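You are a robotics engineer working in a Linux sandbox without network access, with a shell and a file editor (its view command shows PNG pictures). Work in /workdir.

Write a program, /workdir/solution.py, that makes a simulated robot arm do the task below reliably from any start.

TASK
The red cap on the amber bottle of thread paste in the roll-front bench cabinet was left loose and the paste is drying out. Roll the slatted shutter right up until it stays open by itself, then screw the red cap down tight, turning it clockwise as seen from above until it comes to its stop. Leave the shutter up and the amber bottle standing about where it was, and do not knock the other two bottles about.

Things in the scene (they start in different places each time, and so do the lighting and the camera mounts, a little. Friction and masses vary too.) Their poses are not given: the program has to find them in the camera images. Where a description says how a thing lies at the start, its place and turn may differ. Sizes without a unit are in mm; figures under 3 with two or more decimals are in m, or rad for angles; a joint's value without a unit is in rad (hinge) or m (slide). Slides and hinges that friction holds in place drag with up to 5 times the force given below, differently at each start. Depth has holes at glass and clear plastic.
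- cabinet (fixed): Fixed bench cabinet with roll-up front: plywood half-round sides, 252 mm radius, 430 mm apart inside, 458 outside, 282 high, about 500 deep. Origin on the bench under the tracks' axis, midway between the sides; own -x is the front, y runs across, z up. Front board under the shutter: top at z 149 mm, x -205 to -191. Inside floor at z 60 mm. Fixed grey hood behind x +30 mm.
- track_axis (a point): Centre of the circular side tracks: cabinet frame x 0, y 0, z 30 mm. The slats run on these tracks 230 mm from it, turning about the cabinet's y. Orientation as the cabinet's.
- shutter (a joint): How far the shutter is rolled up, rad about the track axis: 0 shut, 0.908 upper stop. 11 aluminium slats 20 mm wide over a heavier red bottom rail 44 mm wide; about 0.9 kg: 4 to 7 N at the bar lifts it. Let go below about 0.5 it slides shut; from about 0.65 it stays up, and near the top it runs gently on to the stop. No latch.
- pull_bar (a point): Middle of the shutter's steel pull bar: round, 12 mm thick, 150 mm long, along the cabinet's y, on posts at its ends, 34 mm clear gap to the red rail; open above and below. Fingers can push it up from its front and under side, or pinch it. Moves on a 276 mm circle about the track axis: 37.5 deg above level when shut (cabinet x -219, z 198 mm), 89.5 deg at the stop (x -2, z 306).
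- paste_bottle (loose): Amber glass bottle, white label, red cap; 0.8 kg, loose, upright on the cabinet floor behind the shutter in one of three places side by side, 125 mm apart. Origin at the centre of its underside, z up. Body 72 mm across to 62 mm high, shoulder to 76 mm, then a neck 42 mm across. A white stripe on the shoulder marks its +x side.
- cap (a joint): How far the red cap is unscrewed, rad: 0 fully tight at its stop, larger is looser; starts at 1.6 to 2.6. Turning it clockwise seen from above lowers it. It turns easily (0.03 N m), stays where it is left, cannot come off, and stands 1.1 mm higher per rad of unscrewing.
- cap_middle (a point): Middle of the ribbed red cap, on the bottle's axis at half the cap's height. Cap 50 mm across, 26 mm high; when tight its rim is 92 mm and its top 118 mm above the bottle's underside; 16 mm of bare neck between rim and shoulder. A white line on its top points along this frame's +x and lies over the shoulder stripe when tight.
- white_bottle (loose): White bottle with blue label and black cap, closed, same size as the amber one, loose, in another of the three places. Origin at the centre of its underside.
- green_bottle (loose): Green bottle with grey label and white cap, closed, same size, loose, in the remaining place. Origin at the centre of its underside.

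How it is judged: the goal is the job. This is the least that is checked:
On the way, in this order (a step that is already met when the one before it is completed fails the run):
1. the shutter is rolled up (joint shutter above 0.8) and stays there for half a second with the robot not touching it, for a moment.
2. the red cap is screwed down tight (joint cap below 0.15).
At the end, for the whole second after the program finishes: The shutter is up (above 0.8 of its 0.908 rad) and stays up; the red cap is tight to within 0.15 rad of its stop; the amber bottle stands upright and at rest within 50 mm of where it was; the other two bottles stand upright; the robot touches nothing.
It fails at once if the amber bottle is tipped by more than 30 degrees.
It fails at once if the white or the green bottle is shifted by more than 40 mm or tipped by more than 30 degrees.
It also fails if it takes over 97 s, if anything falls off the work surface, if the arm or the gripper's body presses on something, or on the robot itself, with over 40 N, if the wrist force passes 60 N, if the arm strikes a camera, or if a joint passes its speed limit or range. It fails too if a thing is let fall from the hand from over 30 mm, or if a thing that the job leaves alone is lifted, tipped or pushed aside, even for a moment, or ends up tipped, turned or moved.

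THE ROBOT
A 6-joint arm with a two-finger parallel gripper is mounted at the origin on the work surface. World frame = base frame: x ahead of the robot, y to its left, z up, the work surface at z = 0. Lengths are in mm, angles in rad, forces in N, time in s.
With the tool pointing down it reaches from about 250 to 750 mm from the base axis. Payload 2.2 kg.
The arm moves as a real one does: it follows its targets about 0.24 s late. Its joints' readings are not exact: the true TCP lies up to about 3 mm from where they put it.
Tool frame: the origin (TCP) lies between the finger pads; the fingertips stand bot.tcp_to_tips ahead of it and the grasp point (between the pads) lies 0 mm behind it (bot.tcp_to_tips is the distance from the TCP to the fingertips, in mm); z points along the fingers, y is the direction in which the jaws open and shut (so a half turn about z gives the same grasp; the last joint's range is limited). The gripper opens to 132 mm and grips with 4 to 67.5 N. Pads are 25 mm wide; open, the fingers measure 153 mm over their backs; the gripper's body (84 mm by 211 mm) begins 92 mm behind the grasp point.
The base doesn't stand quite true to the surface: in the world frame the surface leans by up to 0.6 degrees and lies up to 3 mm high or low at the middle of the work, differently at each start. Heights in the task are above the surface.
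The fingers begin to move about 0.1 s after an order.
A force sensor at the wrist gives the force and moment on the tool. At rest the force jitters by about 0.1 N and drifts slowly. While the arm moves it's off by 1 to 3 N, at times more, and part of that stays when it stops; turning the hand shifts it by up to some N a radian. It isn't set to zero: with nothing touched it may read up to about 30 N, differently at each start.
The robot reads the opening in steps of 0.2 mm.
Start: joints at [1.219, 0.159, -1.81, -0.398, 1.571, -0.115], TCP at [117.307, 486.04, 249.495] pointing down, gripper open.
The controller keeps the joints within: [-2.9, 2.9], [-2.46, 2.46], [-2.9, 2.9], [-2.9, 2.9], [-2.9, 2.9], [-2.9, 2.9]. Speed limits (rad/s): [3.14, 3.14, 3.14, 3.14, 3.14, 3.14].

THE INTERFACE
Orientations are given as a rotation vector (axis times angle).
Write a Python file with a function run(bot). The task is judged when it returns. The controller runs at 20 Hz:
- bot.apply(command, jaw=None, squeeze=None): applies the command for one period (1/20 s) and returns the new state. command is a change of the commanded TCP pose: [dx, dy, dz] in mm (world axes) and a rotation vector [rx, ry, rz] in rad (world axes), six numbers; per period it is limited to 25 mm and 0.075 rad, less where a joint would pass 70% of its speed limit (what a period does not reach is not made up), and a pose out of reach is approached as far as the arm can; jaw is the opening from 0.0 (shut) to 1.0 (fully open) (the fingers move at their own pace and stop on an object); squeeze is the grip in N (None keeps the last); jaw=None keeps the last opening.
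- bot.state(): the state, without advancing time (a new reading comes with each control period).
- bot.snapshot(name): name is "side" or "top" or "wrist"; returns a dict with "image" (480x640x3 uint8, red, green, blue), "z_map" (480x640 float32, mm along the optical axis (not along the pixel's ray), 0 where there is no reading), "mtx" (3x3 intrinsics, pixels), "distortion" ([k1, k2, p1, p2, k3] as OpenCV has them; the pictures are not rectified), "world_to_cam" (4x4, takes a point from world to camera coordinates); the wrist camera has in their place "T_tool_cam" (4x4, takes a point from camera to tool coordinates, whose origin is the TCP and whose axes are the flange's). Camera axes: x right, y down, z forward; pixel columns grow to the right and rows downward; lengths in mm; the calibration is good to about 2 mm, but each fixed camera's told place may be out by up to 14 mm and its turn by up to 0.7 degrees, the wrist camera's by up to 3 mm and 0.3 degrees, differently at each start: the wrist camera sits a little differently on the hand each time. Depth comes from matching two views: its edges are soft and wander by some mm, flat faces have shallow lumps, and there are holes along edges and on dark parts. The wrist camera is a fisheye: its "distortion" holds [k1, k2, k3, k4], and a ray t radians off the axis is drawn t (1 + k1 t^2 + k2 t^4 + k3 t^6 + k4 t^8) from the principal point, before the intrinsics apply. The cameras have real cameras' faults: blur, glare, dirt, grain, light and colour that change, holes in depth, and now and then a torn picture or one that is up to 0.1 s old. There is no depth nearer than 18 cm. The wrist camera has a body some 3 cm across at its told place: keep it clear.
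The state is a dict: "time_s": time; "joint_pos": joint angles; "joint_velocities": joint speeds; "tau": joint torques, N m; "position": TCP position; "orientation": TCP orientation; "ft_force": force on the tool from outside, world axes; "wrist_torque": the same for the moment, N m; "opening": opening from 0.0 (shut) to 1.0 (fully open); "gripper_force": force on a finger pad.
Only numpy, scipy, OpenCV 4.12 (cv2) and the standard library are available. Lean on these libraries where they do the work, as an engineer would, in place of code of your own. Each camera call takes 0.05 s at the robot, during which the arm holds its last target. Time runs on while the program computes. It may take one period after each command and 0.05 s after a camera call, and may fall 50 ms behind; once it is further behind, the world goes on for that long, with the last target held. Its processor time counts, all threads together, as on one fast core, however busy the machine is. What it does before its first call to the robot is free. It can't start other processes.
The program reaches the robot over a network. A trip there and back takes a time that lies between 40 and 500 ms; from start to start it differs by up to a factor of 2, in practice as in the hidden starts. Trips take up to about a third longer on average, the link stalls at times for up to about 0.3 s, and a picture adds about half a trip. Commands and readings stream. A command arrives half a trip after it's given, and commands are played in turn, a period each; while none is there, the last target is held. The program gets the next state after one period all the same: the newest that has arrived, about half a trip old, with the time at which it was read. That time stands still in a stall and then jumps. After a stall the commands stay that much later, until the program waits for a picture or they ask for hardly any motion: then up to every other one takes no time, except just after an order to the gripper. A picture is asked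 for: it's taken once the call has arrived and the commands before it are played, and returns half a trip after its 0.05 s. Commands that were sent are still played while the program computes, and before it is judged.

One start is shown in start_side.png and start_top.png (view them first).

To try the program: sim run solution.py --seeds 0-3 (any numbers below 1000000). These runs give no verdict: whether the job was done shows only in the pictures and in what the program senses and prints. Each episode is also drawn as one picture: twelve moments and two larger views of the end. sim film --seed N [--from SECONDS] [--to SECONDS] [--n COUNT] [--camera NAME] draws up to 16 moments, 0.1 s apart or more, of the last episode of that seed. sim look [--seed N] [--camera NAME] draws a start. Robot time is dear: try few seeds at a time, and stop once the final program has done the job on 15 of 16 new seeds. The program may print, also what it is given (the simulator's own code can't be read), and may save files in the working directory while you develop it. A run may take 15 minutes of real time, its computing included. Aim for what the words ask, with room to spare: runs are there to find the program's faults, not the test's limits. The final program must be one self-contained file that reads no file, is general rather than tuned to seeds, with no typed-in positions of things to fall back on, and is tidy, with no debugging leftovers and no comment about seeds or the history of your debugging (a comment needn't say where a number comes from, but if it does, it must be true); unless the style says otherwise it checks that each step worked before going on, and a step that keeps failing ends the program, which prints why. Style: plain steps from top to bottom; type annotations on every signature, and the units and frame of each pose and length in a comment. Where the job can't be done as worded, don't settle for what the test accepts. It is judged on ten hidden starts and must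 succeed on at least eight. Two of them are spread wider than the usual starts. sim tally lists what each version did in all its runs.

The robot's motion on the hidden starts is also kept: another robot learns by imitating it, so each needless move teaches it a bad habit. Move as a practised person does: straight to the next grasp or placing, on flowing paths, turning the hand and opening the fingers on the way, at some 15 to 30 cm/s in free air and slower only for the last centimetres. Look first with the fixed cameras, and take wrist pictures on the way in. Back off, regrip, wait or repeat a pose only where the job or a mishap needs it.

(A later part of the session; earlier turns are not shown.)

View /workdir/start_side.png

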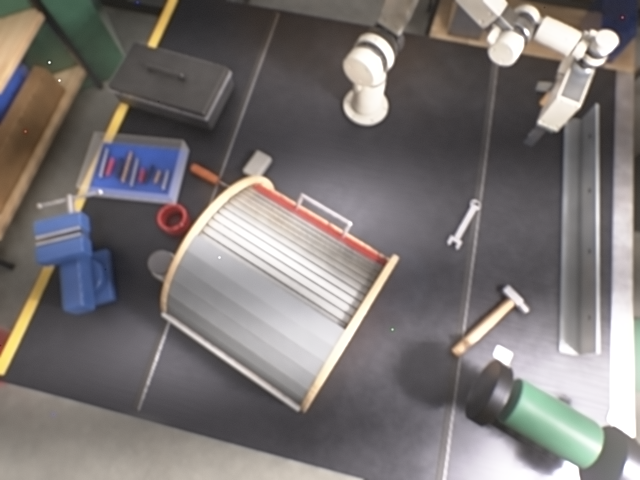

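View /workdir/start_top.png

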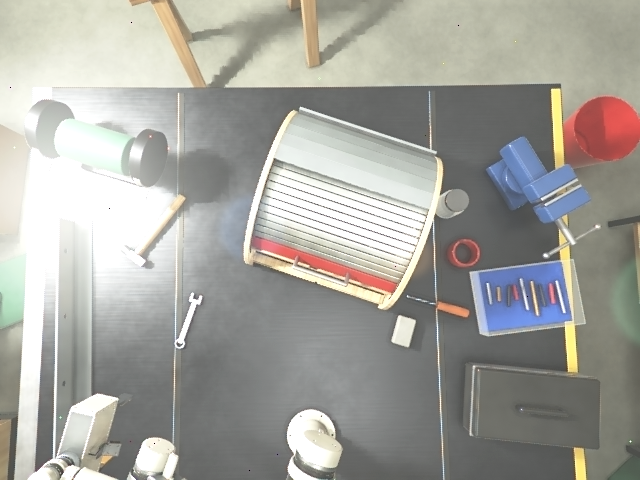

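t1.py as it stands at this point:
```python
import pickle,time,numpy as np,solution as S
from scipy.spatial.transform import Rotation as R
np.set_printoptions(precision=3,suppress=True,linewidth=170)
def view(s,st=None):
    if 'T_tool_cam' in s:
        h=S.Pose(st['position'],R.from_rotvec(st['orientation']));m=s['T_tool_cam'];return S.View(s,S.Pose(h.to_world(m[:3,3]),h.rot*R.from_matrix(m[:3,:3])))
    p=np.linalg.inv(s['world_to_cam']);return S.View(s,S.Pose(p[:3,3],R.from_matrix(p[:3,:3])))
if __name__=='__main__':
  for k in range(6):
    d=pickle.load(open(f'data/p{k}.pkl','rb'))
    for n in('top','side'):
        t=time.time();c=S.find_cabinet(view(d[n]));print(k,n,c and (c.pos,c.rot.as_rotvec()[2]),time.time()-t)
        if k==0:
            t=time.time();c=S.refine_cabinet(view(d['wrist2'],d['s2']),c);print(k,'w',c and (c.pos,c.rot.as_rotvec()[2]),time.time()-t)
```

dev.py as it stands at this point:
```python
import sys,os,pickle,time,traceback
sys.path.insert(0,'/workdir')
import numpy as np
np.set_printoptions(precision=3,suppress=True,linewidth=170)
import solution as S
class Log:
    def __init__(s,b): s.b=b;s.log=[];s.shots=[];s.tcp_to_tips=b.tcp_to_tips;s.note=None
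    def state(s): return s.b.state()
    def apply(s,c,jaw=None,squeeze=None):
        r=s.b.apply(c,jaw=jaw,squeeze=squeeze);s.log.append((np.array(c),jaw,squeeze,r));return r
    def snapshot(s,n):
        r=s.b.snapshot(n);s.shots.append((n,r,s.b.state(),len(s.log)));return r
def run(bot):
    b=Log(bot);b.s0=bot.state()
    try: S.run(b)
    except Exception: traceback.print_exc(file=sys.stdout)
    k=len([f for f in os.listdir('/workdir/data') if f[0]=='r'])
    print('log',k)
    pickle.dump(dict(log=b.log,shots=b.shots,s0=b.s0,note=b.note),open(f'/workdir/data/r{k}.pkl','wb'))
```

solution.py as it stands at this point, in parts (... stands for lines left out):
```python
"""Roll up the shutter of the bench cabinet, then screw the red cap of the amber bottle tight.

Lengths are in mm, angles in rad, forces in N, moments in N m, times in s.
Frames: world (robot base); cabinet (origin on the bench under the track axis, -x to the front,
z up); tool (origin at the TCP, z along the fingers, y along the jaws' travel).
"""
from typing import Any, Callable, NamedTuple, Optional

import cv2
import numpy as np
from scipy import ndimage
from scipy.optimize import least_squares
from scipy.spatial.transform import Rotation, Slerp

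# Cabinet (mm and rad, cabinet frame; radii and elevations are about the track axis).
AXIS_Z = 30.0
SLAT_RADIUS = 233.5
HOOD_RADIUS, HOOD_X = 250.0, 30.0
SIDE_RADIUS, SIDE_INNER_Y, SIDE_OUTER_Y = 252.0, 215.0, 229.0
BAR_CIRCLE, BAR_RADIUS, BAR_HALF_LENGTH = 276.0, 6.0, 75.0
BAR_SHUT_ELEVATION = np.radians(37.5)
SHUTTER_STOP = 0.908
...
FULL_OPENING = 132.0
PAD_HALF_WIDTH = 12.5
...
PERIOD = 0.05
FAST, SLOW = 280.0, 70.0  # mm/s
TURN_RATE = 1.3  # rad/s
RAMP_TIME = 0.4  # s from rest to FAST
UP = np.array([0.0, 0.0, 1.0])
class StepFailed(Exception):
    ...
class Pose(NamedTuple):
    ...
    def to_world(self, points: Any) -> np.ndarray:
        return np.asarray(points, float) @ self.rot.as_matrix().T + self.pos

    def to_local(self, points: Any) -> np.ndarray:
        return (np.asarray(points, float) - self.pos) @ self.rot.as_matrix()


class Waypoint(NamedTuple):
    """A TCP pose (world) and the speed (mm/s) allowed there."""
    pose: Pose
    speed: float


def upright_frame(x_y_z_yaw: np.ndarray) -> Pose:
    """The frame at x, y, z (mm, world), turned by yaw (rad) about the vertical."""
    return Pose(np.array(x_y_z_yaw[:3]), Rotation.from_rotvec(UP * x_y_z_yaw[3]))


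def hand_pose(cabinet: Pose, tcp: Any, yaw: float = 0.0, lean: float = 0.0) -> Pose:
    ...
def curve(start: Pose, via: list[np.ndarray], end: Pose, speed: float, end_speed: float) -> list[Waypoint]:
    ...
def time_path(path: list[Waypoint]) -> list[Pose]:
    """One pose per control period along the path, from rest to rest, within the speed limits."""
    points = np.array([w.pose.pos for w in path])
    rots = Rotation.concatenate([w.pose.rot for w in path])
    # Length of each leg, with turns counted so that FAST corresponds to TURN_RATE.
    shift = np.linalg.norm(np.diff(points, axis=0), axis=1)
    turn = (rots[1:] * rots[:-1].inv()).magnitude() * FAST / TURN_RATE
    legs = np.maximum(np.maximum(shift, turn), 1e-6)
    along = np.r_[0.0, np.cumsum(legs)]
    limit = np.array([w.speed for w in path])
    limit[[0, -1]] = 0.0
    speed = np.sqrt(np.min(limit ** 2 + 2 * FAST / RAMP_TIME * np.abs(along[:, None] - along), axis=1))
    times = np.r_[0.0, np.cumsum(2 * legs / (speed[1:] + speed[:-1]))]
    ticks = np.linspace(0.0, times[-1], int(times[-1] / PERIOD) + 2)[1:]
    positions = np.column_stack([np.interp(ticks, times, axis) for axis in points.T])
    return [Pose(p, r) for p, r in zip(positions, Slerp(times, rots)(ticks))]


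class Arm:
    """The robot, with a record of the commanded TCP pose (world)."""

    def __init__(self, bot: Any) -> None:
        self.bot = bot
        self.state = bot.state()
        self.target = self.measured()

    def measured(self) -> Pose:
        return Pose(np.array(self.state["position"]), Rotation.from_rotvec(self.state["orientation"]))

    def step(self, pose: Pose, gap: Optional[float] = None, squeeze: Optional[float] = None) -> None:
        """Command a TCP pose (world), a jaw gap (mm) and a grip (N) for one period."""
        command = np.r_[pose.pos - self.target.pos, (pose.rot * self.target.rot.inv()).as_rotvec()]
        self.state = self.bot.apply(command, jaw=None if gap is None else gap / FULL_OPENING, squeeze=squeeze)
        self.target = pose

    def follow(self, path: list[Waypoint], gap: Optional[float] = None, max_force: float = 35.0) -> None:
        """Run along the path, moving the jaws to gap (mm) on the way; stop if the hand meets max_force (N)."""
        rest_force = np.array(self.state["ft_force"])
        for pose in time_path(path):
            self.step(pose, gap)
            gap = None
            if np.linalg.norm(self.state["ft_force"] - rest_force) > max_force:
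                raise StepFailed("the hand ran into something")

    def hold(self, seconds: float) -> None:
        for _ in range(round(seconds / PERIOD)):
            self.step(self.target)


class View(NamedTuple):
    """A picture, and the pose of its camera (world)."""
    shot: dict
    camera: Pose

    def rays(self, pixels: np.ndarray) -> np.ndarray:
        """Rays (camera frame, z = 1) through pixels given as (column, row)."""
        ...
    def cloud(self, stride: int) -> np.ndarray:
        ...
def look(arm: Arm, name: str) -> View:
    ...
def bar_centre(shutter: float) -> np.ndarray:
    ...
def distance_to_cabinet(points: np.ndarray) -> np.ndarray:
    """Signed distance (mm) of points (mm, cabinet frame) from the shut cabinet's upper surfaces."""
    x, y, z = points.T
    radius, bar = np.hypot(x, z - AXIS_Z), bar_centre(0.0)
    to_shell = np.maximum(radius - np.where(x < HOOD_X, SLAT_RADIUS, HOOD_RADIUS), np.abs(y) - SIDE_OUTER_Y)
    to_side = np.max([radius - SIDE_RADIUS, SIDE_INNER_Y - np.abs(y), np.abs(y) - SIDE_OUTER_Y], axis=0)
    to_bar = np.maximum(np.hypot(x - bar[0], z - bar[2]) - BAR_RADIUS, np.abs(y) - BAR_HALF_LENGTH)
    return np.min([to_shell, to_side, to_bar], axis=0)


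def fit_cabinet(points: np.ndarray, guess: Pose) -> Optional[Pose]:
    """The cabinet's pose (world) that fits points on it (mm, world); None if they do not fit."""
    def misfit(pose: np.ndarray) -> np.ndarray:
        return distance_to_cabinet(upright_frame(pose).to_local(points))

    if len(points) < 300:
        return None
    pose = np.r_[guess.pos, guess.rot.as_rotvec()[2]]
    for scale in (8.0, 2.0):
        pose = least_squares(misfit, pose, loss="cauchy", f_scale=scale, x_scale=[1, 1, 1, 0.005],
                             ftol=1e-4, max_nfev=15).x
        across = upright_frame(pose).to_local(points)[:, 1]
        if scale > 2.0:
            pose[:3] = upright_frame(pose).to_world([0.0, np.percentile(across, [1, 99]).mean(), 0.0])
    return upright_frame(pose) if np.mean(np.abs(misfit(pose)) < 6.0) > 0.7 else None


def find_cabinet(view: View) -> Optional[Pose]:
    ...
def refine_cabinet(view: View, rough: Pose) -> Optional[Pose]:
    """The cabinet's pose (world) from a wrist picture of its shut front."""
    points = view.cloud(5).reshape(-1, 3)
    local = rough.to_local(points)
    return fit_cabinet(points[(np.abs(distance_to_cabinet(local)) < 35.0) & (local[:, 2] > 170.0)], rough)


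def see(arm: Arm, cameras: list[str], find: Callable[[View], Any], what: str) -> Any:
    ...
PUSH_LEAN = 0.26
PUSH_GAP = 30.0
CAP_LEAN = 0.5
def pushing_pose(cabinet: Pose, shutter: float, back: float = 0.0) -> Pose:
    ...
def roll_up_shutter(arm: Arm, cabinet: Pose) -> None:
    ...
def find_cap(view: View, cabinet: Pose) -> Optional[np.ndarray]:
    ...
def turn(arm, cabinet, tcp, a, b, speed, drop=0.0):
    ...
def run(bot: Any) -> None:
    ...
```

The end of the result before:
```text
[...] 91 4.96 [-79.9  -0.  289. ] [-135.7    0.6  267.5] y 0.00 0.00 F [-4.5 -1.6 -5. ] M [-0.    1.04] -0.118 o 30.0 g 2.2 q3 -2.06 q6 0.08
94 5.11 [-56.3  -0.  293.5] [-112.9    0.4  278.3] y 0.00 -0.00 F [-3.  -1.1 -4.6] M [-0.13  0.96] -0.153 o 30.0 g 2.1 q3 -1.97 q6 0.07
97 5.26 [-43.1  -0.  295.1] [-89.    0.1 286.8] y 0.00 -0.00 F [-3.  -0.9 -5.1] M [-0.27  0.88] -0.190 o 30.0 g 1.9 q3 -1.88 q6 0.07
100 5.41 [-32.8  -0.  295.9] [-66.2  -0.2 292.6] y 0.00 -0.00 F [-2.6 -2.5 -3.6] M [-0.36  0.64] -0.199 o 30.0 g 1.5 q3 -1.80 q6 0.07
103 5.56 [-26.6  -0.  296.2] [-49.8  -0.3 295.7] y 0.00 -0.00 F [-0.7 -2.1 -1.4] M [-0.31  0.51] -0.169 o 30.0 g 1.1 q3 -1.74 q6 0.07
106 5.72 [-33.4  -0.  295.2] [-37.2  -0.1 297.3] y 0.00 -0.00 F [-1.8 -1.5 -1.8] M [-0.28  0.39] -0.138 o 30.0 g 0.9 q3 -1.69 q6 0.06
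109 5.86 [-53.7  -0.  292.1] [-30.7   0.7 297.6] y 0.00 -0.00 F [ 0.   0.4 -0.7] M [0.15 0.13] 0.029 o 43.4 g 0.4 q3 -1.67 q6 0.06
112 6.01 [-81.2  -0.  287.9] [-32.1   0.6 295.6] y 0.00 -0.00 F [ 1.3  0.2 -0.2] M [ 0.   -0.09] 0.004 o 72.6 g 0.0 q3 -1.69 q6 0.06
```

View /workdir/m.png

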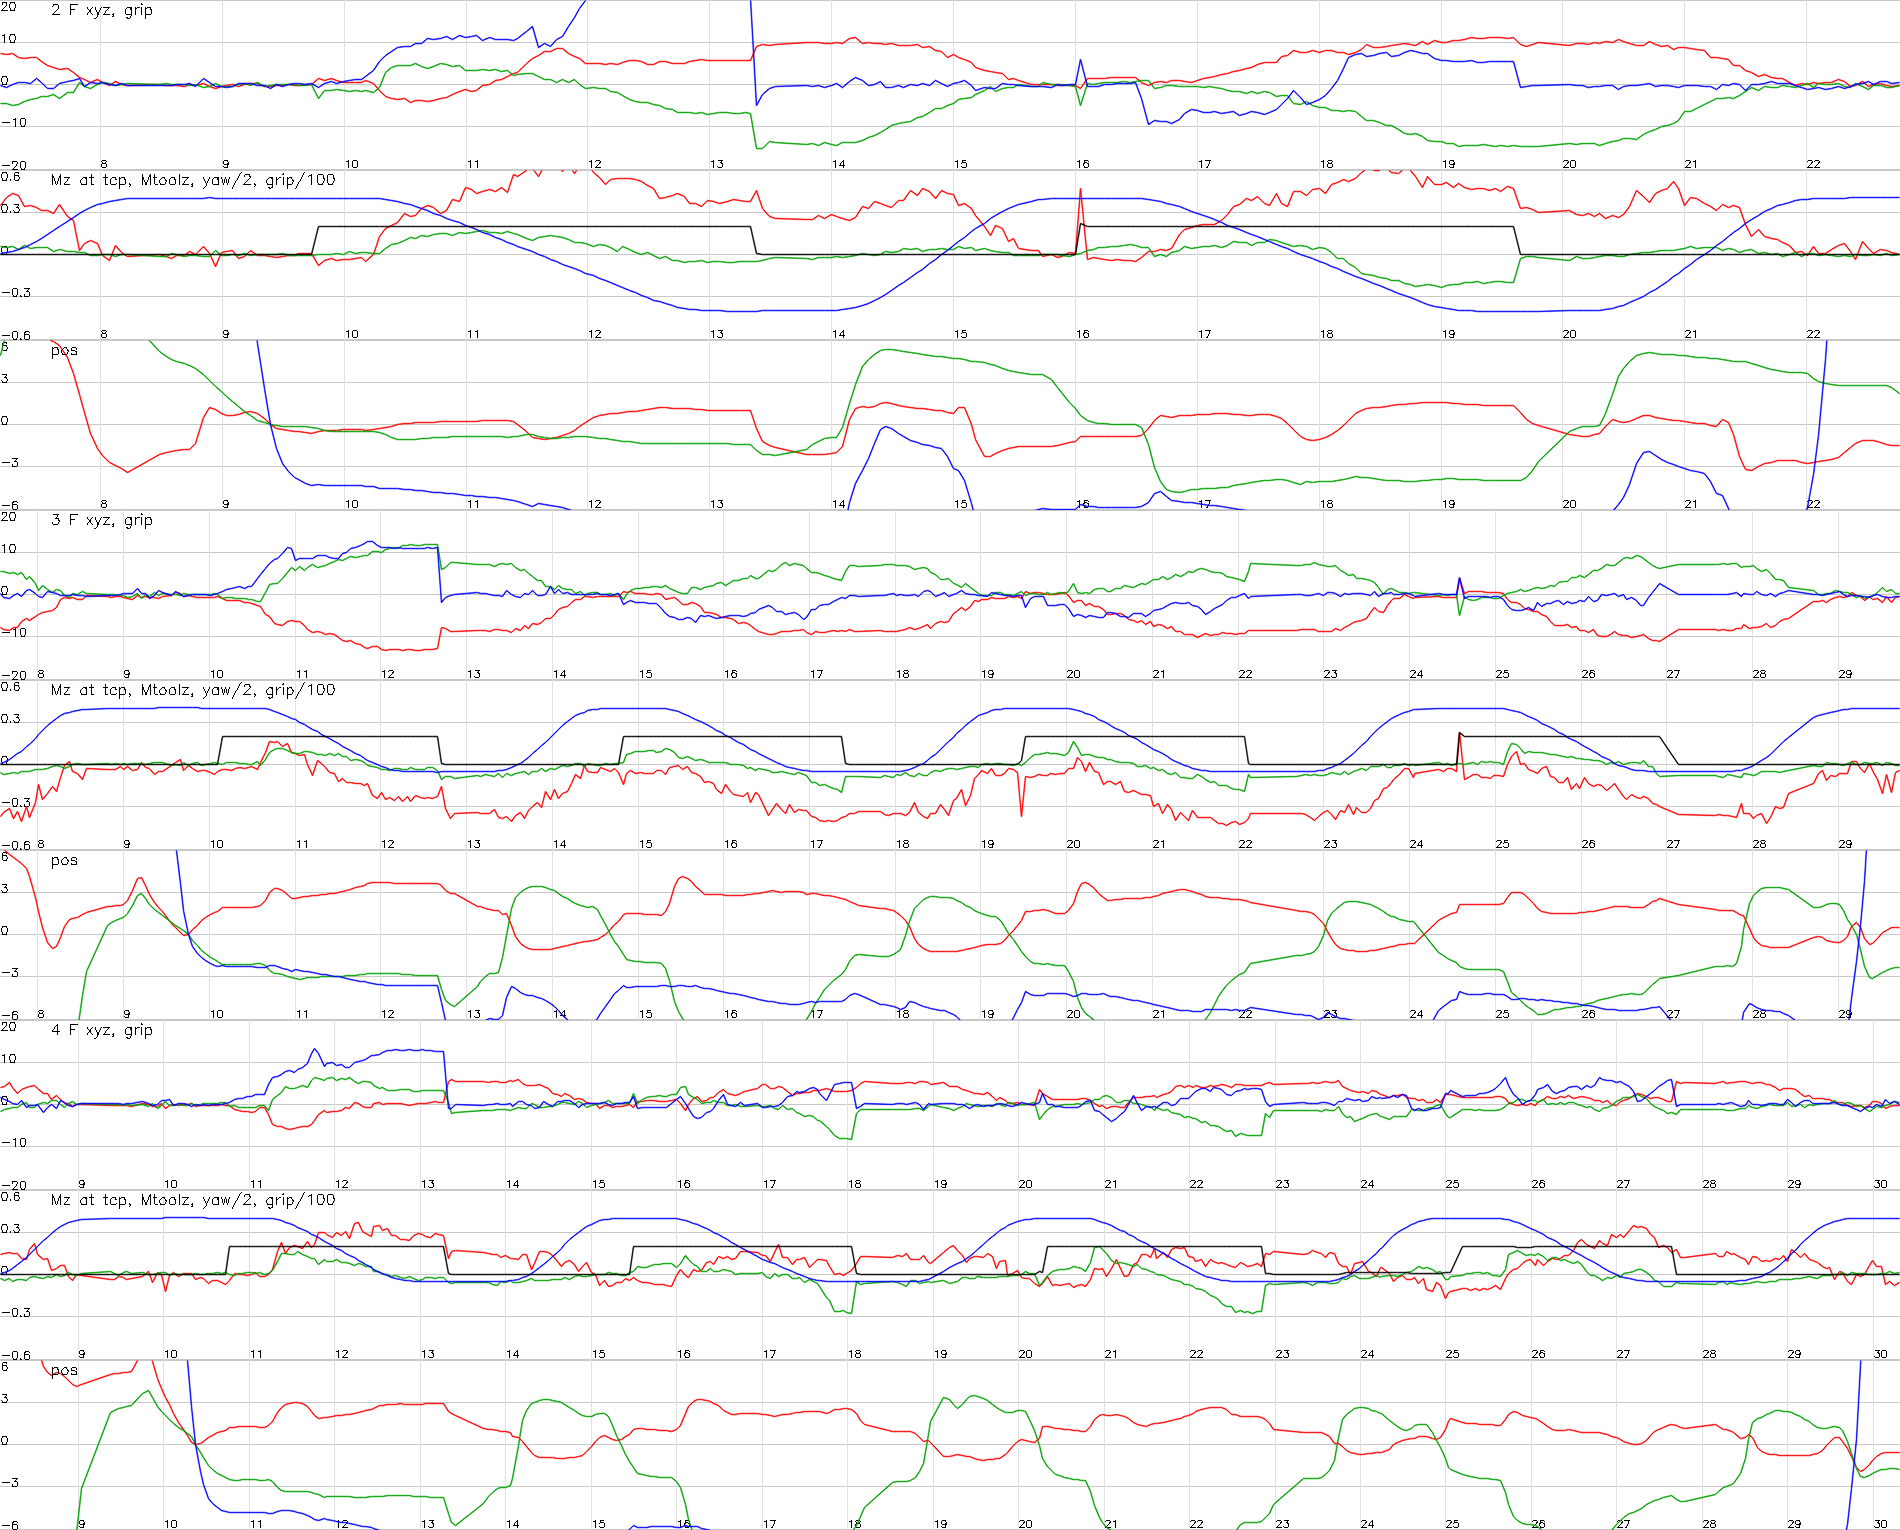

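```bash
cd /workdir; cp solution.py explore.py; cat > solution.py <<'E'
"""Roll up the shutter of the bench cabinet, then screw the red cap of the amber bottle tight.

1. Find the cabinet with a fixed camera, and refine its pose with the wrist camera on the way in.
2. Push the pull bar up its arc with the edges of the fingers, and see that the shutter stays up.
3. Find the red cap, and read how loose it is from its line and the stripe on the bottle.
4. Screw it down in as few strokes as the cabinet leaves room for, pressing lightly on the bottle.
5. Lift the hand, and see that the line lies over the stripe and that the shutter is still up.

Lengths are in mm, angles in rad, forces in N, times in s.
Frames: world (robot base); cabinet (origin on the bench under the track axis, -x to the front,
z up); tool (origin at the TCP, z along the fingers, y along the jaws' travel).
"""
from typing import Any, Callable, NamedTuple, Optional

import cv2
import numpy as np
from scipy import ndimage
from scipy.optimize import least_squares
from scipy.spatial.transform import Rotation, Slerp

# Cabinet (mm, cabinet frame; radii and elevations are about the track axis).
AXIS_Z = 30.0
SLAT_RADIUS = 233.5
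HOOD_RADIUS, HOOD_X = 250.0, 30.0
SIDE_RADIUS, SIDE_INNER_Y, SIDE_OUTER_Y = 252.0, 215.0, 229.0
BOARD_INNER_X, FLOOR_Z = -191.0, 60.0
BAR_CIRCLE, BAR_RADIUS, BAR_HALF_LENGTH = 276.0, 6.0, 75.0
RAIL_RADIUS, RAIL_HALF_WIDTH = 236.0, 22.0
BAR_SHUT_ELEVATION = np.radians(37.5)  # rad
SHUTTER_STOP = 0.908  # rad
SHUTTER_UP = 0.83  # rad; a reading above this counts as up

# Bottle (mm; heights above its underside with the cap tight).
CAP_RADIUS, CAP_HEIGHT, CAP_TOP = 25.0, 26.0, 118.0
SHOULDER_RADII, SHOULDER_HEIGHTS = (21.0, 36.0), (76.0, 62.0)
THREAD_PITCH = 1.1  # mm/rad
LOOSE_RANGE = (1.6, 2.6)  # rad, how far the cap is unscrewed at the start
CAP_TIGHT = 0.09  # rad; a reading below this counts as tight

# Gripper (mm, tool frame).
FULL_OPENING = 132.0
PAD_HALF_WIDTH = 12.5
BODY_CENTRE, BODY_HALF_SIZE = np.array([0.0, 0.0, -137.0]), np.array([42.0, 105.5, 45.0])

# Motion.
PERIOD = 0.05  # s
FAST, MEDIUM, SLOW = 280.0, 180.0, 70.0  # mm/s
TURN_RATE = 1.3  # rad/s, the turning speed that goes with FAST
RAMP_TIME = 0.4  # s from rest to FAST
BLOCKED_FORCE = 32.0  # N
ATTEMPTS = 3

# Pushing the bar and looking.
PUSH_LEAN = 0.22  # rad
PUSH_GAP = 30.0  # mm between the jaws
PUSH_END = 0.885  # rad; the shutter runs on to its stop from here
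BEFORE_SHUTTER = np.array([-275.0, 0.0, 265.0])  # mm, cabinet frame: TCP for the picture of the front
ABOVE_OPENING = np.array([-170.0, 0.0, 280.0])  # mm, cabinet frame: TCP for the picture of the bottles

# Turning the cap.
CAP_LEAN = 0.5  # rad; keeps the gripper's wide body away from the bar and the sides
CAP_GAP = 78.0  # mm between the open jaws
GRIP_DEPTH = 6.0  # mm of the TCP below the cap's top
GRIP_FORCE = 25.0  # N
PRESS_FORCE = 12.0  # N, downward, so that the floor holds the bottle against the turning
EXTRA_TURN = 0.2  # rad beyond the angle that was read, to seat the cap on its stop
BODY_MARGIN = 9.0  # mm kept between the gripper's body and the cabinet

UP = np.array([0.0, 0.0, 1.0])


class StepFailed(Exception):
    """A step keeps failing; the message says why."""


# ---------------------------------------------------------------- poses and paths

class Pose(NamedTuple):
    """A frame: its origin (mm, world) and its orientation (frame to world)."""
    pos: np.ndarray
    rot: Rotation

    def to_world(self, points: Any) -> np.ndarray:
        """Points given in this frame (mm), in the world frame."""
        return np.asarray(points, float) @ self.rot.as_matrix().T + self.pos

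    def to_local(self, points: Any) -> np.ndarray:
        """Points given in the world frame (mm), in this frame."""
        return (np.asarray(points, float) - self.pos) @ self.rot.as_matrix()


class Waypoint(NamedTuple):
    """A TCP pose (world) and the speed (mm/s) allowed there."""
    pose: Pose
    speed: float


def upright_frame(x_y_z_yaw: np.ndarray) -> Pose:
    """The frame at x, y, z (mm, world), turned by yaw (rad) about the vertical."""
    return Pose(np.array(x_y_z_yaw[:3]), Rotation.from_rotvec(UP * x_y_z_yaw[3]))


def hand_pose(cabinet: Pose, tcp: np.ndarray, yaw: float, lean: float) -> Pose:
    """World pose of a hand that points down, with its TCP at tcp (mm, cabinet frame).

    At yaw 0 (rad) the jaws travel along the cabinet's y and lean (rad) swings the fingers to the rear.
    """
    return Pose(cabinet.to_world(tcp), cabinet.rot * Rotation.from_euler("ZYX", [yaw, -lean, np.pi]))


def curve(start: Pose, via: list[np.ndarray], end: Pose, end_speed: float = FAST) -> list[Waypoint]:
    """A Bezier path with the control points via (mm, world), at end_speed (mm/s) for its last 20 mm."""
    share = np.linspace(0.0, 1.0, 80)
    points = np.array([start.pos, *via, end.pos])[:, None, :].repeat(len(share), axis=1)
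    while len(points) > 1:
        points = points[:-1] + share[:, None] * (points[1:] - points[:-1])
    rots = Slerp([0.0, 1.0], Rotation.concatenate([start.rot, end.rot]))(share * share * (3 - 2 * share))
    return [Waypoint(Pose(point, rot), FAST if np.linalg.norm(point - end.pos) > 20.0 else end_speed)
            for point, rot in zip(points[0], rots)]


def time_path(path: list[Waypoint]) -> list[Pose]:
    """One TCP pose (world) per control period along the path, from rest to rest."""
    points = np.array([waypoint.pose.pos for waypoint in path])
    rots = Rotation.concatenate([waypoint.pose.rot for waypoint in path])
    shift = np.linalg.norm(np.diff(points, axis=0), axis=1)  # mm
    turn = (rots[1:] * rots[:-1].inv()).magnitude() * FAST / TURN_RATE  # as mm that take equally long
    legs = np.maximum(np.maximum(shift, turn), 1e-6)
    along = np.r_[0.0, np.cumsum(legs)]
    limit = np.array([waypoint.speed for waypoint in path])
    limit[[0, -1]] = 0.0
    speed = np.sqrt(np.min(limit ** 2 + 2 * FAST / RAMP_TIME * np.abs(along[:, None] - along), axis=1))
    times = np.r_[0.0, np.cumsum(2 * legs / (speed[1:] + speed[:-1]))]
    ticks = np.linspace(0.0, times[-1], int(times[-1] / PERIOD) + 2)[1:]
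    positions = np.column_stack([np.interp(ticks, times, axis) for axis in points.T])
    return [Pose(position, rot) for position, rot in zip(positions, Slerp(times, rots)(ticks))]


# ---------------------------------------------------------------- the robot

class View(NamedTuple):
    """A picture, and the pose of its camera (world)."""
    shot: dict
    camera: Pose

    def cloud(self, stride: int, window: tuple[slice, slice] = np.s_[:, :]) -> np.ndarray:
        """Points (mm, world) of every stride-th pixel in the window, as an image; NaN without depth."""
        depth = self.shot["z_map"][window][::stride, ::stride]
        corner = [window[1].start or 0, window[0].start or 0]
        pixels = np.indices(depth.shape, float)[::-1].reshape(2, -1).T * stride + corner
        undistort = cv2.fisheye.undistortPoints if "T_tool_cam" in self.shot else cv2.undistortPoints
        flat = undistort(np.ascontiguousarray(pixels[:, None]), self.shot["mtx"], self.shot["distortion"])
        points = np.c_[flat[:, 0], np.ones(len(flat))] * np.where(depth > 0, depth, np.nan).reshape(-1, 1)
        return self.camera.to_world(points).reshape(*depth.shape, 3)

    def wrist_pixels(self, points: np.ndarray) -> np.ndarray:
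        """Column and row at which points (mm, world) appear in a wrist picture."""
        pixels, _ = cv2.fisheye.projectPoints(self.camera.to_local(points).reshape(-1, 1, 3), np.zeros(3),
                                              np.zeros(3), self.shot["mtx"], self.shot["distortion"])
        return pixels.reshape(*points.shape[:-1], 2).astype(np.float32)


class Arm:
    """The robot, with its newest state and its commanded TCP pose (world)."""

    def __init__(self, bot: Any) -> None:
        self.bot = bot
        self.state = bot.state()
        self.target = self.measured()

    def measured(self) -> Pose:
        """The TCP pose (world) that was last read."""
        return Pose(np.array(self.state["position"]), Rotation.from_rotvec(self.state["orientation"]))

    def force(self) -> np.ndarray:
        """The wrist force (N, world axes) that was last read, with the sensor's offset in it."""
        return np.array(self.state["ft_force"])

    def step(self, pose: Pose, gap: Optional[float] = None) -> None:
        """Command a TCP pose (world) and, if given, a gap between the jaws (mm) for one period."""
        command = np.r_[pose.pos - self.target.pos, (pose.rot * self.target.rot.inv()).as_rotvec()]
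        self.state = self.bot.apply(command, jaw=None if gap is None else gap / FULL_OPENING,
                                    squeeze=None if gap is None else GRIP_FORCE)
        self.target = pose

    def follow(self, path: list[Waypoint], gap: Optional[float] = None) -> bool:
        """Run along the path, setting the jaws to gap (mm); if blocked, go back along it and say False."""
        free_force = self.force()
        poses = [self.target, *time_path(path)]
        for index in range(1, len(poses)):
            self.step(poses[index], gap if index == 1 else None)
            if np.linalg.norm(self.force() - free_force) > BLOCKED_FORCE:
                for pose in reversed(poses[:index]):
                    self.step(pose)
                return False
        return True

    def travel(self, path: list[Waypoint], gap: Optional[float] = None) -> None:
        """Run along a path through free air, setting the jaws to gap (mm)."""
        if not self.follow(path, gap):
            raise StepFailed("the hand ran into something on a path that should be free")

    def wait_until(self, condition: Callable[[], bool], timeout: float) -> bool:
        """Hold still until the condition is met, for at most timeout (s)."""
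        for _ in range(round(timeout / PERIOD)):
            if condition():
                return True
            self.step(self.target)
        return condition()

    def is_near_target(self, distance: float, angle: float) -> bool:
        """Whether the hand is within distance (mm) and angle (rad) of its commanded pose."""
        hand = self.measured()
        return bool(np.linalg.norm(hand.pos - self.target.pos) < distance
                    and (hand.rot * self.target.rot.inv()).magnitude() < angle)

    def look(self, name: str) -> View:
        """Take a picture; with the wrist camera, once the hand has all but stopped."""
        if name == "wrist":
            self.wait_until(lambda: self.is_near_target(10.0, 0.04)
                            and np.abs(self.state["joint_velocities"]).max() < 0.09, 1.5)
        shot = self.bot.snapshot(name)
        self.state = self.bot.state()
        if name == "wrist":
            hand, mount = self.measured(), shot["T_tool_cam"]
            return View(shot, Pose(hand.to_world(mount[:3, 3]), hand.rot * Rotation.from_matrix(mount[:3, :3])))
        place = np.linalg.inv(shot["world_to_cam"])
        return View(shot, Pose(place[:3, 3], Rotation.from_matrix(place[:3, :3])))

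    def see(self, what: str, find: Callable[[View], Any],
            cameras: tuple[str, ...] = ("wrist",) * ATTEMPTS) -> tuple[Any, View]:
        """Take pictures until find makes sense of one; give its finding and that picture."""
        for name in cameras:
            view = self.look(name)
            found = find(view)
            if found is not None:
                return found, view
        raise StepFailed(f"could not make out {what}")


# ---------------------------------------------------------------- seeing the cabinet

def about_axis(radius: Any, elevation: Any, y: Any) -> np.ndarray:
    """Points (mm, cabinet frame) at a radius (mm) and elevation (rad) about the track axis, at y (mm)."""
    return np.stack(np.broadcast_arrays(-radius * np.cos(elevation), y, AXIS_Z + radius * np.sin(elevation)), -1)


def distance_to_cabinet(points: np.ndarray) -> np.ndarray:
    """Signed distance (mm) of points (mm, cabinet frame) from the shut cabinet's upper surfaces."""
    x, y, z = points.T
    radius, bar = np.hypot(x, z - AXIS_Z), about_axis(BAR_CIRCLE, BAR_SHUT_ELEVATION, 0.0)
    to_roof = np.maximum(radius - np.where(x < HOOD_X, SLAT_RADIUS, HOOD_RADIUS), np.abs(y) - SIDE_OUTER_Y)
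    to_side = np.max([radius - SIDE_RADIUS, SIDE_INNER_Y - np.abs(y), np.abs(y) - SIDE_OUTER_Y], axis=0)
    to_bar = np.maximum(np.hypot(x - bar[0], z - bar[2]) - BAR_RADIUS, np.abs(y) - BAR_HALF_LENGTH)
    return np.min([to_roof, to_side, to_bar], axis=0)


def fit_cabinet(points: np.ndarray, guess: Pose) -> Optional[Pose]:
    """The cabinet's pose (world) that fits points on it (mm, world); None if they do not fit."""
    def misfit(x_y_z_yaw: np.ndarray) -> np.ndarray:
        return distance_to_cabinet(upright_frame(x_y_z_yaw).to_local(points))

    def improve(x_y_z_yaw: np.ndarray, tolerance: float) -> np.ndarray:
        return least_squares(misfit, x_y_z_yaw, loss="cauchy", f_scale=tolerance, x_scale=[1, 1, 1, 0.005],
                             ftol=1e-4, max_nfev=15).x

    if len(points) < 300:
        return None
    pose = improve(np.r_[guess.pos, guess.rot.as_rotvec()[2]], 8.0)
    # The roof says nothing about the place along the axis: centre between the sides before the fine fit.
    left_and_right = np.percentile(upright_frame(pose).to_local(points)[:, 1], [1, 99])
    pose[:3] = upright_frame(pose).to_world([0.0, left_and_right.mean(), 0.0])
    pose = improve(pose, 2.0)
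    return upright_frame(pose) if np.mean(np.abs(misfit(pose)) < 6.0) > 0.7 else None


def find_cabinet(view: View) -> Optional[Pose]:
    """The cabinet's pose (world) from a fixed camera: its roof is the largest thing at that height."""
    cloud = view.cloud(4)
    labels, count = ndimage.label((cloud[..., 2] > 190.0) & (cloud[..., 2] < 320.0))  # mm, world
    if count == 0:
        return None
    points = cloud[labels == 1 + np.argmax(np.bincount(labels.ravel())[1:])]
    middle = points[:, :2].mean(axis=0)
    # The roof is curved along the cabinet's x only, and the front faces the robot.
    x, y = (points[:, :2] - middle).T
    bend = np.linalg.lstsq(np.c_[x * x, 2 * x * y, y * y, x, y, np.ones_like(x)], points[:, 2], rcond=None)[0]
    rear = np.linalg.eigh([bend[:2], bend[1:3]])[1][:, 0]
    rear *= np.sign(rear @ middle)
    return fit_cabinet(points, upright_frame(np.r_[middle, 0.0, np.arctan2(rear[1], rear[0])]))


def refine_cabinet(view: View, rough: Pose) -> Optional[Pose]:
    """The cabinet's pose (world) from a wrist picture of its shut front."""
    points = view.cloud(4).reshape(-1, 3)
    local = rough.to_local(points)  # mm, cabinet frame
    return fit_cabinet(points[(np.abs(distance_to_cabinet(local)) < 35.0) & (local[:, 2] > 170.0)], rough)


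def read_shutter(view: View, cabinet: Pose) -> Optional[float]:
    """How far the shutter is rolled up (rad), from its lower edge in a wrist picture."""
    x, y, z = cabinet.to_local(view.cloud(3).reshape(-1, 3)).T  # mm, cabinet frame
    on_track = (np.abs(np.hypot(x, z - AXIS_Z) - SLAT_RADIUS) < 9.0) & (np.abs(y) < SIDE_INNER_Y - 15.0)
    clear_of_fingers = np.abs(y - cabinet.to_local(view.camera.pos)[1]) > 100.0
    edge_to_bar = RAIL_HALF_WIDTH / RAIL_RADIUS  # rad
    angles = (np.arctan2(z - AXIS_Z, -x) + edge_to_bar - BAR_SHUT_ELEVATION)[on_track & clear_of_fingers]
    angles = angles[angles > 0.05]
    return float(np.percentile(angles, 3)) if len(angles) > 60 else None


# ---------------------------------------------------------------- seeing the cap

class Cap(NamedTuple):
    """The red cap as seen in a picture; what could not be read is None."""
    top: np.ndarray  # mm, cabinet frame: the middle of its top
    line: Optional[float]  # rad about the cabinet's z: where its white line points
    loose: Optional[float]  # rad that it is unscrewed


def find_cap_top(view: View, cabinet: Pose) -> Optional[np.ndarray]:
    """The middle of the red cap's top (mm, cabinet frame): the reddest whole disc at the caps' height."""
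    cloud = cabinet.to_local(view.cloud(2))  # mm, cabinet frame
    x, y, z = np.moveaxis(cloud, -1, 0)
    labels, count = ndimage.label((x > BOARD_INNER_X) & (x < 0.0) & (np.abs(y) < SIDE_INNER_Y - 15.0)
                                  & (np.abs(z - FLOOR_Z - CAP_TOP) < 12.0))
    colours = view.shot["image"][::2, ::2].astype(float)
    redness = (colours[..., 0] - colours[..., 1:].max(axis=-1)) / (colours[..., 0] + 10.0)
    blobs = [labels == label for label in 1 + np.flatnonzero(np.bincount(labels.ravel())[1:] > 120)]
    if not blobs:
        return None
    blob = max(blobs, key=lambda mask: redness[mask].mean())
    height = np.median(z[blob])
    outline = cv2.convexHull(cloud[blob & (np.abs(z - height) < 3.0)][:, :2].astype(np.float32))
    moments = cv2.moments(outline)
    whole = moments["m00"] > np.pi * (CAP_RADIUS - 3.5) ** 2 and cv2.minEnclosingCircle(outline)[1] < CAP_RADIUS + 4
    if not whole or redness[blob].mean() < 0.12:
        return None
    return np.array([moments["m10"] / moments["m00"], moments["m01"] / moments["m00"], height])


def find_line(view: View, cabinet: Pose, top: np.ndarray) -> Optional[float]:
    """Direction (rad, cabinet frame) of the white line on the cap whose top is at top (mm, cabinet frame)."""
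    angles = np.radians(np.arange(360))
    spokes = top + np.arange(11.0, 22.0)[:, None, None] * np.c_[np.cos(angles), np.sin(angles), 0 * angles]
    pixels = view.wrist_pixels(cabinet.to_world(spokes))
    green = cv2.remap(view.shot["image"][..., 1].astype(np.float32), pixels, None, cv2.INTER_LINEAR)
    brightness = np.median(green, axis=0)
    contrast = brightness - ndimage.median_filter(brightness, 61, mode="wrap")
    peak = np.argmax(ndimage.uniform_filter1d(contrast, 9, mode="wrap"))
    near = np.cos(angles - angles[peak]) > np.cos(0.3)
    if contrast[peak] < max(8.0, 2.0 * contrast[~near].max()):
        return None
    return float(np.angle(np.sum((np.maximum(contrast, 0.0) * np.exp(1j * angles))[near])))


def find_stripe(view: View, cabinet: Pose, top: np.ndarray) -> Optional[float]:
    """Direction (rad, cabinet frame) of the stripe under the cap whose top is at top (mm, cabinet frame).

    The glass gives no depth, so the stripe is all that has depth on the bottle's shoulder.
    """
    column, row = view.wrist_pixels(cabinet.to_world(top - 50.0 * UP)).astype(int)
    window = np.s_[max(row - 55, 0):row + 55, max(column - 55, 0):column + 55]
    points = cabinet.to_local(view.cloud(1, window).reshape(-1, 3)) - top  # mm from the cap's top
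    radius = np.hypot(points[:, 0], points[:, 1])
    shoulder = np.interp(radius, SHOULDER_RADII, SHOULDER_HEIGHTS) - CAP_TOP
    points = points[(np.abs(points[:, 2] - shoulder) < 6.0) & (radius < SHOULDER_RADII[1] - 1.5)]
    # The cap's soft edge leaves stray points: keep those whose ray passes well clear of it.
    eye = cabinet.to_local(view.camera.pos) - top  # mm from the cap's top
    for level in (0.0, -CAP_HEIGHT):
        crossing = eye + (points - eye) * ((level - eye[2]) / (points[:, 2:] - eye[2]))
        points = points[np.hypot(crossing[:, 0], crossing[:, 1]) > CAP_RADIUS + 2.0]
    if len(points) < 6:
        return None
    directions = np.exp(1j * np.arctan2(points[:, 1], points[:, 0]))
    together = np.abs(directions[:, None] - directions) < 0.14
    stripe = directions[together[np.argmax(together.sum(axis=1))]]
    return float(np.angle(stripe.sum())) if len(stripe) >= max(6, 0.7 * len(points)) else None


def find_cap(view: View, cabinet: Pose) -> Optional[Cap]:
    """The red cap and its marks in a wrist picture."""
    top = find_cap_top(view, cabinet)
    if top is None:
        return None
    line, stripe = find_line(view, cabinet, top), find_stripe(view, cabinet, top)
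    if line is None or stripe is None:
        return Cap(top, line, None)
    loose = (line - stripe + 0.2) % (2 * np.pi) - 0.2
    return Cap(top, line, loose if loose < LOOSE_RANGE[1] + 0.2 else None)


# ---------------------------------------------------------------- rolling up the shutter

def pushing_pose(cabinet: Pose, shutter: float, back: float = 0.0) -> Pose:
    """Hand pose (world) with the fingers' edges back (mm) in front of the bar at a shutter angle (rad).

    The fingers start deep and draw up along the bar as it rises, so that their friction lifts it.
    """
    along = np.array([np.sin(PUSH_LEAN), 0.0, -np.cos(PUSH_LEAN)])
    forward = np.array([np.cos(PUSH_LEAN), 0.0, np.sin(PUSH_LEAN)])
    depth = 5.0 + 19.0 * max(0.0, 1.0 - shutter / 0.6) ** 2  # mm of the TCP past the bar
    bar = about_axis(BAR_CIRCLE, BAR_SHUT_ELEVATION + shutter, 0.0)
    return hand_pose(cabinet, bar + depth * along - (BAR_RADIUS + PAD_HALF_WIDTH + back) * forward, 0.0, PUSH_LEAN)


def push_bar(arm: Arm, cabinet: Pose, shutter: float) -> bool:
    """Bring the fingers to the bar at this shutter angle (rad) and push it to the top in one sweep."""
    in_front = pushing_pose(cabinet, shutter, back=30.0).pos  # mm, world
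    path = curve(arm.target, [in_front, in_front - 10.0 * UP], pushing_pose(cabinet, shutter), SLOW)
    for angle in np.linspace(shutter, PUSH_END, 60):
        path.append(Waypoint(pushing_pose(cabinet, angle), MEDIUM if shutter + 0.05 < angle < 0.82 else SLOW))
    return arm.follow(path, PUSH_GAP)


def roll_up_shutter(arm: Arm, cabinet: Pose) -> tuple[Pose, View]:
    """Roll the shutter up, given the cabinet's rough pose (world); give its exact pose and a view inside."""
    shutter = 0.0  # rad
    for _ in range(ATTEMPTS):
        if shutter < 0.15:
            shutter = 0.0
            arm.travel(curve(arm.target, [], hand_pose(cabinet, BEFORE_SHUTTER, 0.0, PUSH_LEAN)), PUSH_GAP)
            cabinet, _ = arm.see("the shut cabinet", lambda view: refine_cabinet(view, cabinet))
        if not push_bar(arm, cabinet, shutter):
            print("The bar did not give way.")
            continue
        arm.travel(curve(arm.target, [], hand_pose(cabinet, ABOVE_OPENING, 0.0, PUSH_LEAN)), CAP_GAP)
        shutter, inside = arm.see("the shutter's edge", lambda view: read_shutter(view, cabinet))
        print(f"The shutter stands at {shutter:.2f} rad.")
        if shutter > SHUTTER_UP:
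            return cabinet, inside
    raise StepFailed("the shutter does not stay up")


# ---------------------------------------------------------------- screwing the cap down

def open_cabinet_outline() -> np.ndarray:
    """Points (mm, cabinet frame) on the edges of the open cabinet: rims of the sides, rail and bar."""
    elevation = BAR_SHUT_ELEVATION + SHUTTER_STOP
    rims = about_axis(SIDE_RADIUS, np.radians(np.arange(25.0, 110.0))[:, None],
                      np.array([-SIDE_OUTER_Y, -SIDE_INNER_Y, SIDE_INNER_Y, SIDE_OUTER_Y]))
    rail = about_axis(np.array([[RAIL_RADIUS], [RAIL_RADIUS - 12.0]]), elevation - RAIL_HALF_WIDTH / RAIL_RADIUS,
                      np.linspace(-SIDE_INNER_Y, SIDE_INNER_Y, 87))
    bar = about_axis(np.linspace(RAIL_RADIUS, BAR_CIRCLE + BAR_RADIUS, 6)[:, None],
                     elevation - BAR_RADIUS / BAR_CIRCLE, np.linspace(-1, 1, 33) * (BAR_HALF_LENGTH + BAR_RADIUS))
    return np.vstack([part.reshape(-1, 3) for part in (rims, rail, bar)])


def plan_strokes(cabinet: Pose, top: np.ndarray, turn: float) -> tuple[float, float, int]:
    """First and last yaw (rad) and number of equal clockwise strokes that add up to turn (rad).

    They lie in the middle of the room the hand has about the cap at top (mm, cabinet frame).
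    """
    outline = cabinet.to_world(open_cabinet_outline())  # mm, world
    yaws = np.linspace(-1.2, 1.2, 81)
    clearance = np.zeros(len(yaws))  # mm
    for index, yaw in enumerate(yaws):
        local = hand_pose(cabinet, top - GRIP_DEPTH * UP, yaw, CAP_LEAN).to_local(outline)
        outside = np.maximum(np.abs(local - BODY_CENTRE) - BODY_HALF_SIZE, 0.0)
        clearance[index] = np.linalg.norm(outside, axis=1).min()
    spans, _ = ndimage.label(clearance > BODY_MARGIN)
    room = yaws[(spans == spans[np.argmax(clearance)]) & (spans > 0)]
    if len(room) < 10:
        raise StepFailed("there is no room for the hand to turn the cap")
    count = int(np.ceil(turn / np.ptp(room)))
    return room.mean() + turn / count / 2, room.mean() - turn / count / 2, count


def swing(cabinet: Pose, start: np.ndarray, end: np.ndarray, yaws: tuple[float, float],
          speed: float) -> list[Waypoint]:
    """A turn of the leaning hand between two yaws (rad), its TCP going from start to end (mm, cabinet frame)."""
    return [Waypoint(hand_pose(cabinet, tcp, yaw, CAP_LEAN), speed)
            for tcp, yaw in zip(np.linspace(start, end, 40), np.linspace(*yaws, 40))]


def turn_cap(arm: Arm, cabinet: Pose, tcp: np.ndarray, yaws: tuple[float, float]) -> bool:
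    """Grip the cap at tcp (mm, cabinet frame), turn it between two yaws (rad) and let go; False if it failed."""
    arm.wait_until(lambda: arm.is_near_target(10.0, 0.08), 1.0)
    free_force = arm.force()
    arm.step(arm.target, 2 * CAP_RADIUS - 20.0)
    holding = arm.wait_until(lambda: arm.state["gripper_force"] > 0.6 * GRIP_FORCE
                             and abs(arm.state["opening"] * FULL_OPENING - 2 * CAP_RADIUS) < 6.0, 1.5)
    if holding:
        # Follow the thread down; the arm is springy, so a few mm more make the pressing force.
        path = swing(cabinet, tcp, tcp - THREAD_PITCH * (yaws[0] - yaws[1]) * UP, yaws, MEDIUM)
        sink = 0.0  # mm
        for index, pose in enumerate([arm.target] * 3 + time_path(path)):
            force = arm.force() - free_force
            if np.linalg.norm(force) > 1.25 * BLOCKED_FORCE:
                holding = False
                break
            sink += 1.0 if index < 3 else 0.3 * PERIOD * (PRESS_FORCE - force[2])
            arm.step(Pose(pose.pos - np.clip(sink, 0.0, 7.0) * UP, pose.rot))
    if holding:
        arm.wait_until(lambda: arm.is_near_target(15.0, 0.07), 0.8)
    arm.step(arm.target, CAP_GAP)
    if not arm.wait_until(lambda: arm.state["opening"] * FULL_OPENING > 2 * CAP_RADIUS + 5.0, 1.5):
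        raise StepFailed("the jaws do not let go of the cap")
    return holding


def screw_down(arm: Arm, cabinet: Pose, top: np.ndarray, turn: float) -> float:
    """Turn the cap at top (mm, cabinet frame) clockwise by turn (rad); give the hand's last yaw (rad)."""
    first, last, count = plan_strokes(cabinet, top, turn)
    tcp = top - GRIP_DEPTH * UP  # mm, cabinet frame
    grip = hand_pose(cabinet, tcp, first, CAP_LEAN)
    above = grip.pos + 0.7 * (arm.target.pos[2] - grip.pos[2]) * UP  # mm, world
    if not arm.follow(curve(arm.target, [above, above], grip, SLOW)):
        print("The hand was blocked on its way to the cap.")
        return first
    for stroke in range(count):
        if stroke > 0:
            tcp = tcp - THREAD_PITCH * (first - last) * UP
            arm.travel(swing(cabinet, cabinet.to_local(arm.target.pos), tcp, (last, first), FAST))
        if not turn_cap(arm, cabinet, tcp, (first, last)):
            print("A stroke on the cap went wrong.")
            break
    return last


def inspect_cap(arm: Arm, cabinet: Pose, view: View, top: np.ndarray, stripe: Optional[float],
                yaw: float) -> tuple[Cap, View]:
    """Look down on the cap at top (mm, cabinet frame) from the side where its stripe (rad) is expected.

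    The hand takes this yaw (rad). If the marks cannot be read, it looks again from higher up.
    """
    for height, aside in ((255.0, 22.0), (300.0, 0.0), (330.0, 40.0)):  # mm of the camera from the cap's top
        direction = np.zeros(3) if stripe is None else np.array([np.cos(stripe), np.sin(stripe), 0.0])
        eye = hand_pose(cabinet, top + height * UP + aside * direction, yaw, PUSH_LEAN)
        pose = Pose(eye.to_world(-view.shot["T_tool_cam"][:3, 3]), eye.rot)
        rise = max(pose.pos[2] - arm.target.pos[2], 0.0)  # mm; the fingers leave the cap straight up
        arm.travel(curve(arm.target, [arm.target.pos + 0.8 * rise * UP] if rise else [], pose))
        cap, view = arm.see("the red cap", lambda picture: find_cap(picture, cabinet))
        if cap.loose is not None:
            break
    return cap, view


def tighten_cap(arm: Arm, cabinet: Pose, view: View) -> View:
    """Screw the red cap tight, starting from a view into the open cabinet; give the closing view."""
    cap = find_cap(view, cabinet)
    if cap is None:
        cap, view = arm.see("the red cap", lambda picture: find_cap(picture, cabinet))
    if cap.loose is None:
        usual = float(np.mean(LOOSE_RANGE))
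        yaw, _, _ = plan_strokes(cabinet, cap.top, usual + EXTRA_TURN)
        cap, view = inspect_cap(arm, cabinet, view, cap.top, None if cap.line is None else cap.line - usual, yaw)
    start = cap.top  # mm, cabinet frame
    for _ in range(ATTEMPTS):
        turn = (LOOSE_RANGE[1] if cap.loose is None else cap.loose) + EXTRA_TURN
        print(f"Turning the cap by {turn:.2f} rad.")
        yaw = screw_down(arm, cabinet, cap.top, turn)
        cap, view = inspect_cap(arm, cabinet, view, cap.top, None if cap.line is None else cap.line - turn, yaw)
        moved = np.linalg.norm((cap.top - start)[:2])  # mm
        if moved > 35.0:
            raise StepFailed(f"the bottle has moved by {moved:.0f} mm")
        if cap.loose is None:
            raise StepFailed("the cap was turned, but its marks cannot be read to confirm that it is tight")
        print(f"The cap is {cap.loose:.2f} rad from its stop; the bottle has moved by {moved:.0f} mm.")
        if cap.loose < CAP_TIGHT:
            return view
    raise StepFailed("the cap does not come to its stop")


# ---------------------------------------------------------------- the job

def run(bot: Any) -> None:
    """Do the job, or print why it could not be done."""
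    arm = Arm(bot)
    try:
        rough, _ = arm.see("the cabinet", find_cabinet, ("top", "side", "top", "side"))
        cabinet, view = roll_up_shutter(arm, rough)
        view = tighten_cap(arm, cabinet, view)
        shutter = read_shutter(view, cabinet)
        if shutter is None or shutter < SHUTTER_UP:
            raise StepFailed("the cap is tight, but the shutter is not seen to be up")
        print(f"Done: the cap is tight and the shutter stands at {shutter:.2f} rad.")
    except StepFailed as failure:
        print(f"Stopped: {failure}.")
E
python3 - <<'E'
s=open('dev.py').read()
s=s.replace("    try: S.run(b)","""    f=S.refine_cabinet
    def g(v,r):
        b.note=f(v,r) or b.note;print('cab',r.pos,b.note.pos,b.note.rot.as_rotvec()[2]);return f(v,r)
    S.refine_cabinet=g
    try: S.run(b)""").replace("b.note=f(v,r) or b.note;","c=f(v,r);b.note=c or b.note;").replace("return f(v,r)","return c")
open('dev.py','w').write(s)
E
cat > t2.py <<'E'
import pickle,sys,time,numpy as np,solution as S
from t1 import view
for k in sys.argv[1:]:
    d=pickle.load(open(f'data/r{k}.pkl','rb'));c=d['note']
    for n,s,st,i in [s for s in d['shots'] if s[0]=='wrist'][1:]:
        v=view(s,st);t=time.time();cap=S.find_cap(v,c);t=time.time()-t
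        print(k,i,cap and (cap.top.round(1),cap.line and round(cap.line,2),cap.loose and round(cap.loose,3)),'sh',S.read_shutter(v,c),'%.3f'%t, cap and np.array(S.plan_strokes(c,cap.top,2.8)))
E
python3 t2.py 1 2 3 4
```

```text
1 134 (array([-109.1,  132. ,  183.5]), -2.83, None) sh 0.8490959864667381 0.014 [ 0.827 -0.107  3.   ]
2 125 (array([-113.8,   -0.2,  181.8]), 1.23, None) sh 0.8591382723993243 0.014 [ 0.7 -0.7  2. ]
2 153 (array([-113.1,   -4.3,  181.1]), 1.22, None) sh 0.8639541140581612 0.013 [ 0.7 -0.7  2. ]
2 255 (array([-111.9,   -0.7,  179.3]), -0.36, None) sh None 0.013 [ 0.7 -0.7  2. ]
2 376 (array([-110.4,   -5.5,  178.9]), -1.9, None) sh None 0.012 [ 0.7 -0.7  2. ]
2 431 (array([-112.1,   -8.9,  180.4]), -1.96, 0.019) sh 0.8668630842377434 0.013 [ 0.7 -0.7  2. ]
3 131 None sh 0.8527298748323059 0.009 None
3 160 (array([-106.4,  130.9,  182.4]), -2.74, None) sh None 0.011 [ 0.842 -0.092  3.   ]
3 242 (array([-108.3,  132.1,  181.4]), 2.6, None) sh None 0.011 [ 0.842 -0.092  3.   ]
3 332 (array([-106.5,  127.8,  180. ]), 1.7, None) sh None 0.011 [ 0.857 -0.077  3.   ]
3 422 (array([-108.6,  126.1,  179.7]), 0.81, None) sh None 0.011 [ 0.842 -0.092  3.   ]
3 512 (array([-111.7,  128.5,  179.7]), -0.04, None) sh None 0.011 [ 0.857 -0.077  3.   ]
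3 556 (array([-110. ,  126.7,  182.8]), 0.01, None) sh 0.9395591763582448 0.011 [ 0.842 -0.092  3.   ]
4 137 None sh 0.8525902549003938 0.009 None
4 166 (array([-112.3,  127.7,  182.1]), -0.45, 2.345) sh None 0.011 [ 0.842 -0.092  3.   ]
4 248 (array([-114.5,  129.1,  181.2]), -1.34, 1.439) sh None 0.011 [ 0.857 -0.077  3.   ]
4 338 (array([-113.3,  121.6,  179.9]), -2.27, 0.705) sh None 0.011 [ 0.872 -0.062  3.   ]
4 428 None sh None 0.009 None
4 518 (array([-119.1,  124.9,  179.8]), 2.78, -0.005) sh None 0.011 [ 0.887 -0.047  3.   ]
4 562 (array([-117.6,  123.3,  181.3]), 2.78, None) sh 0.907904864799785 0.010 [ 0.887 -0.047  3.   ]
```

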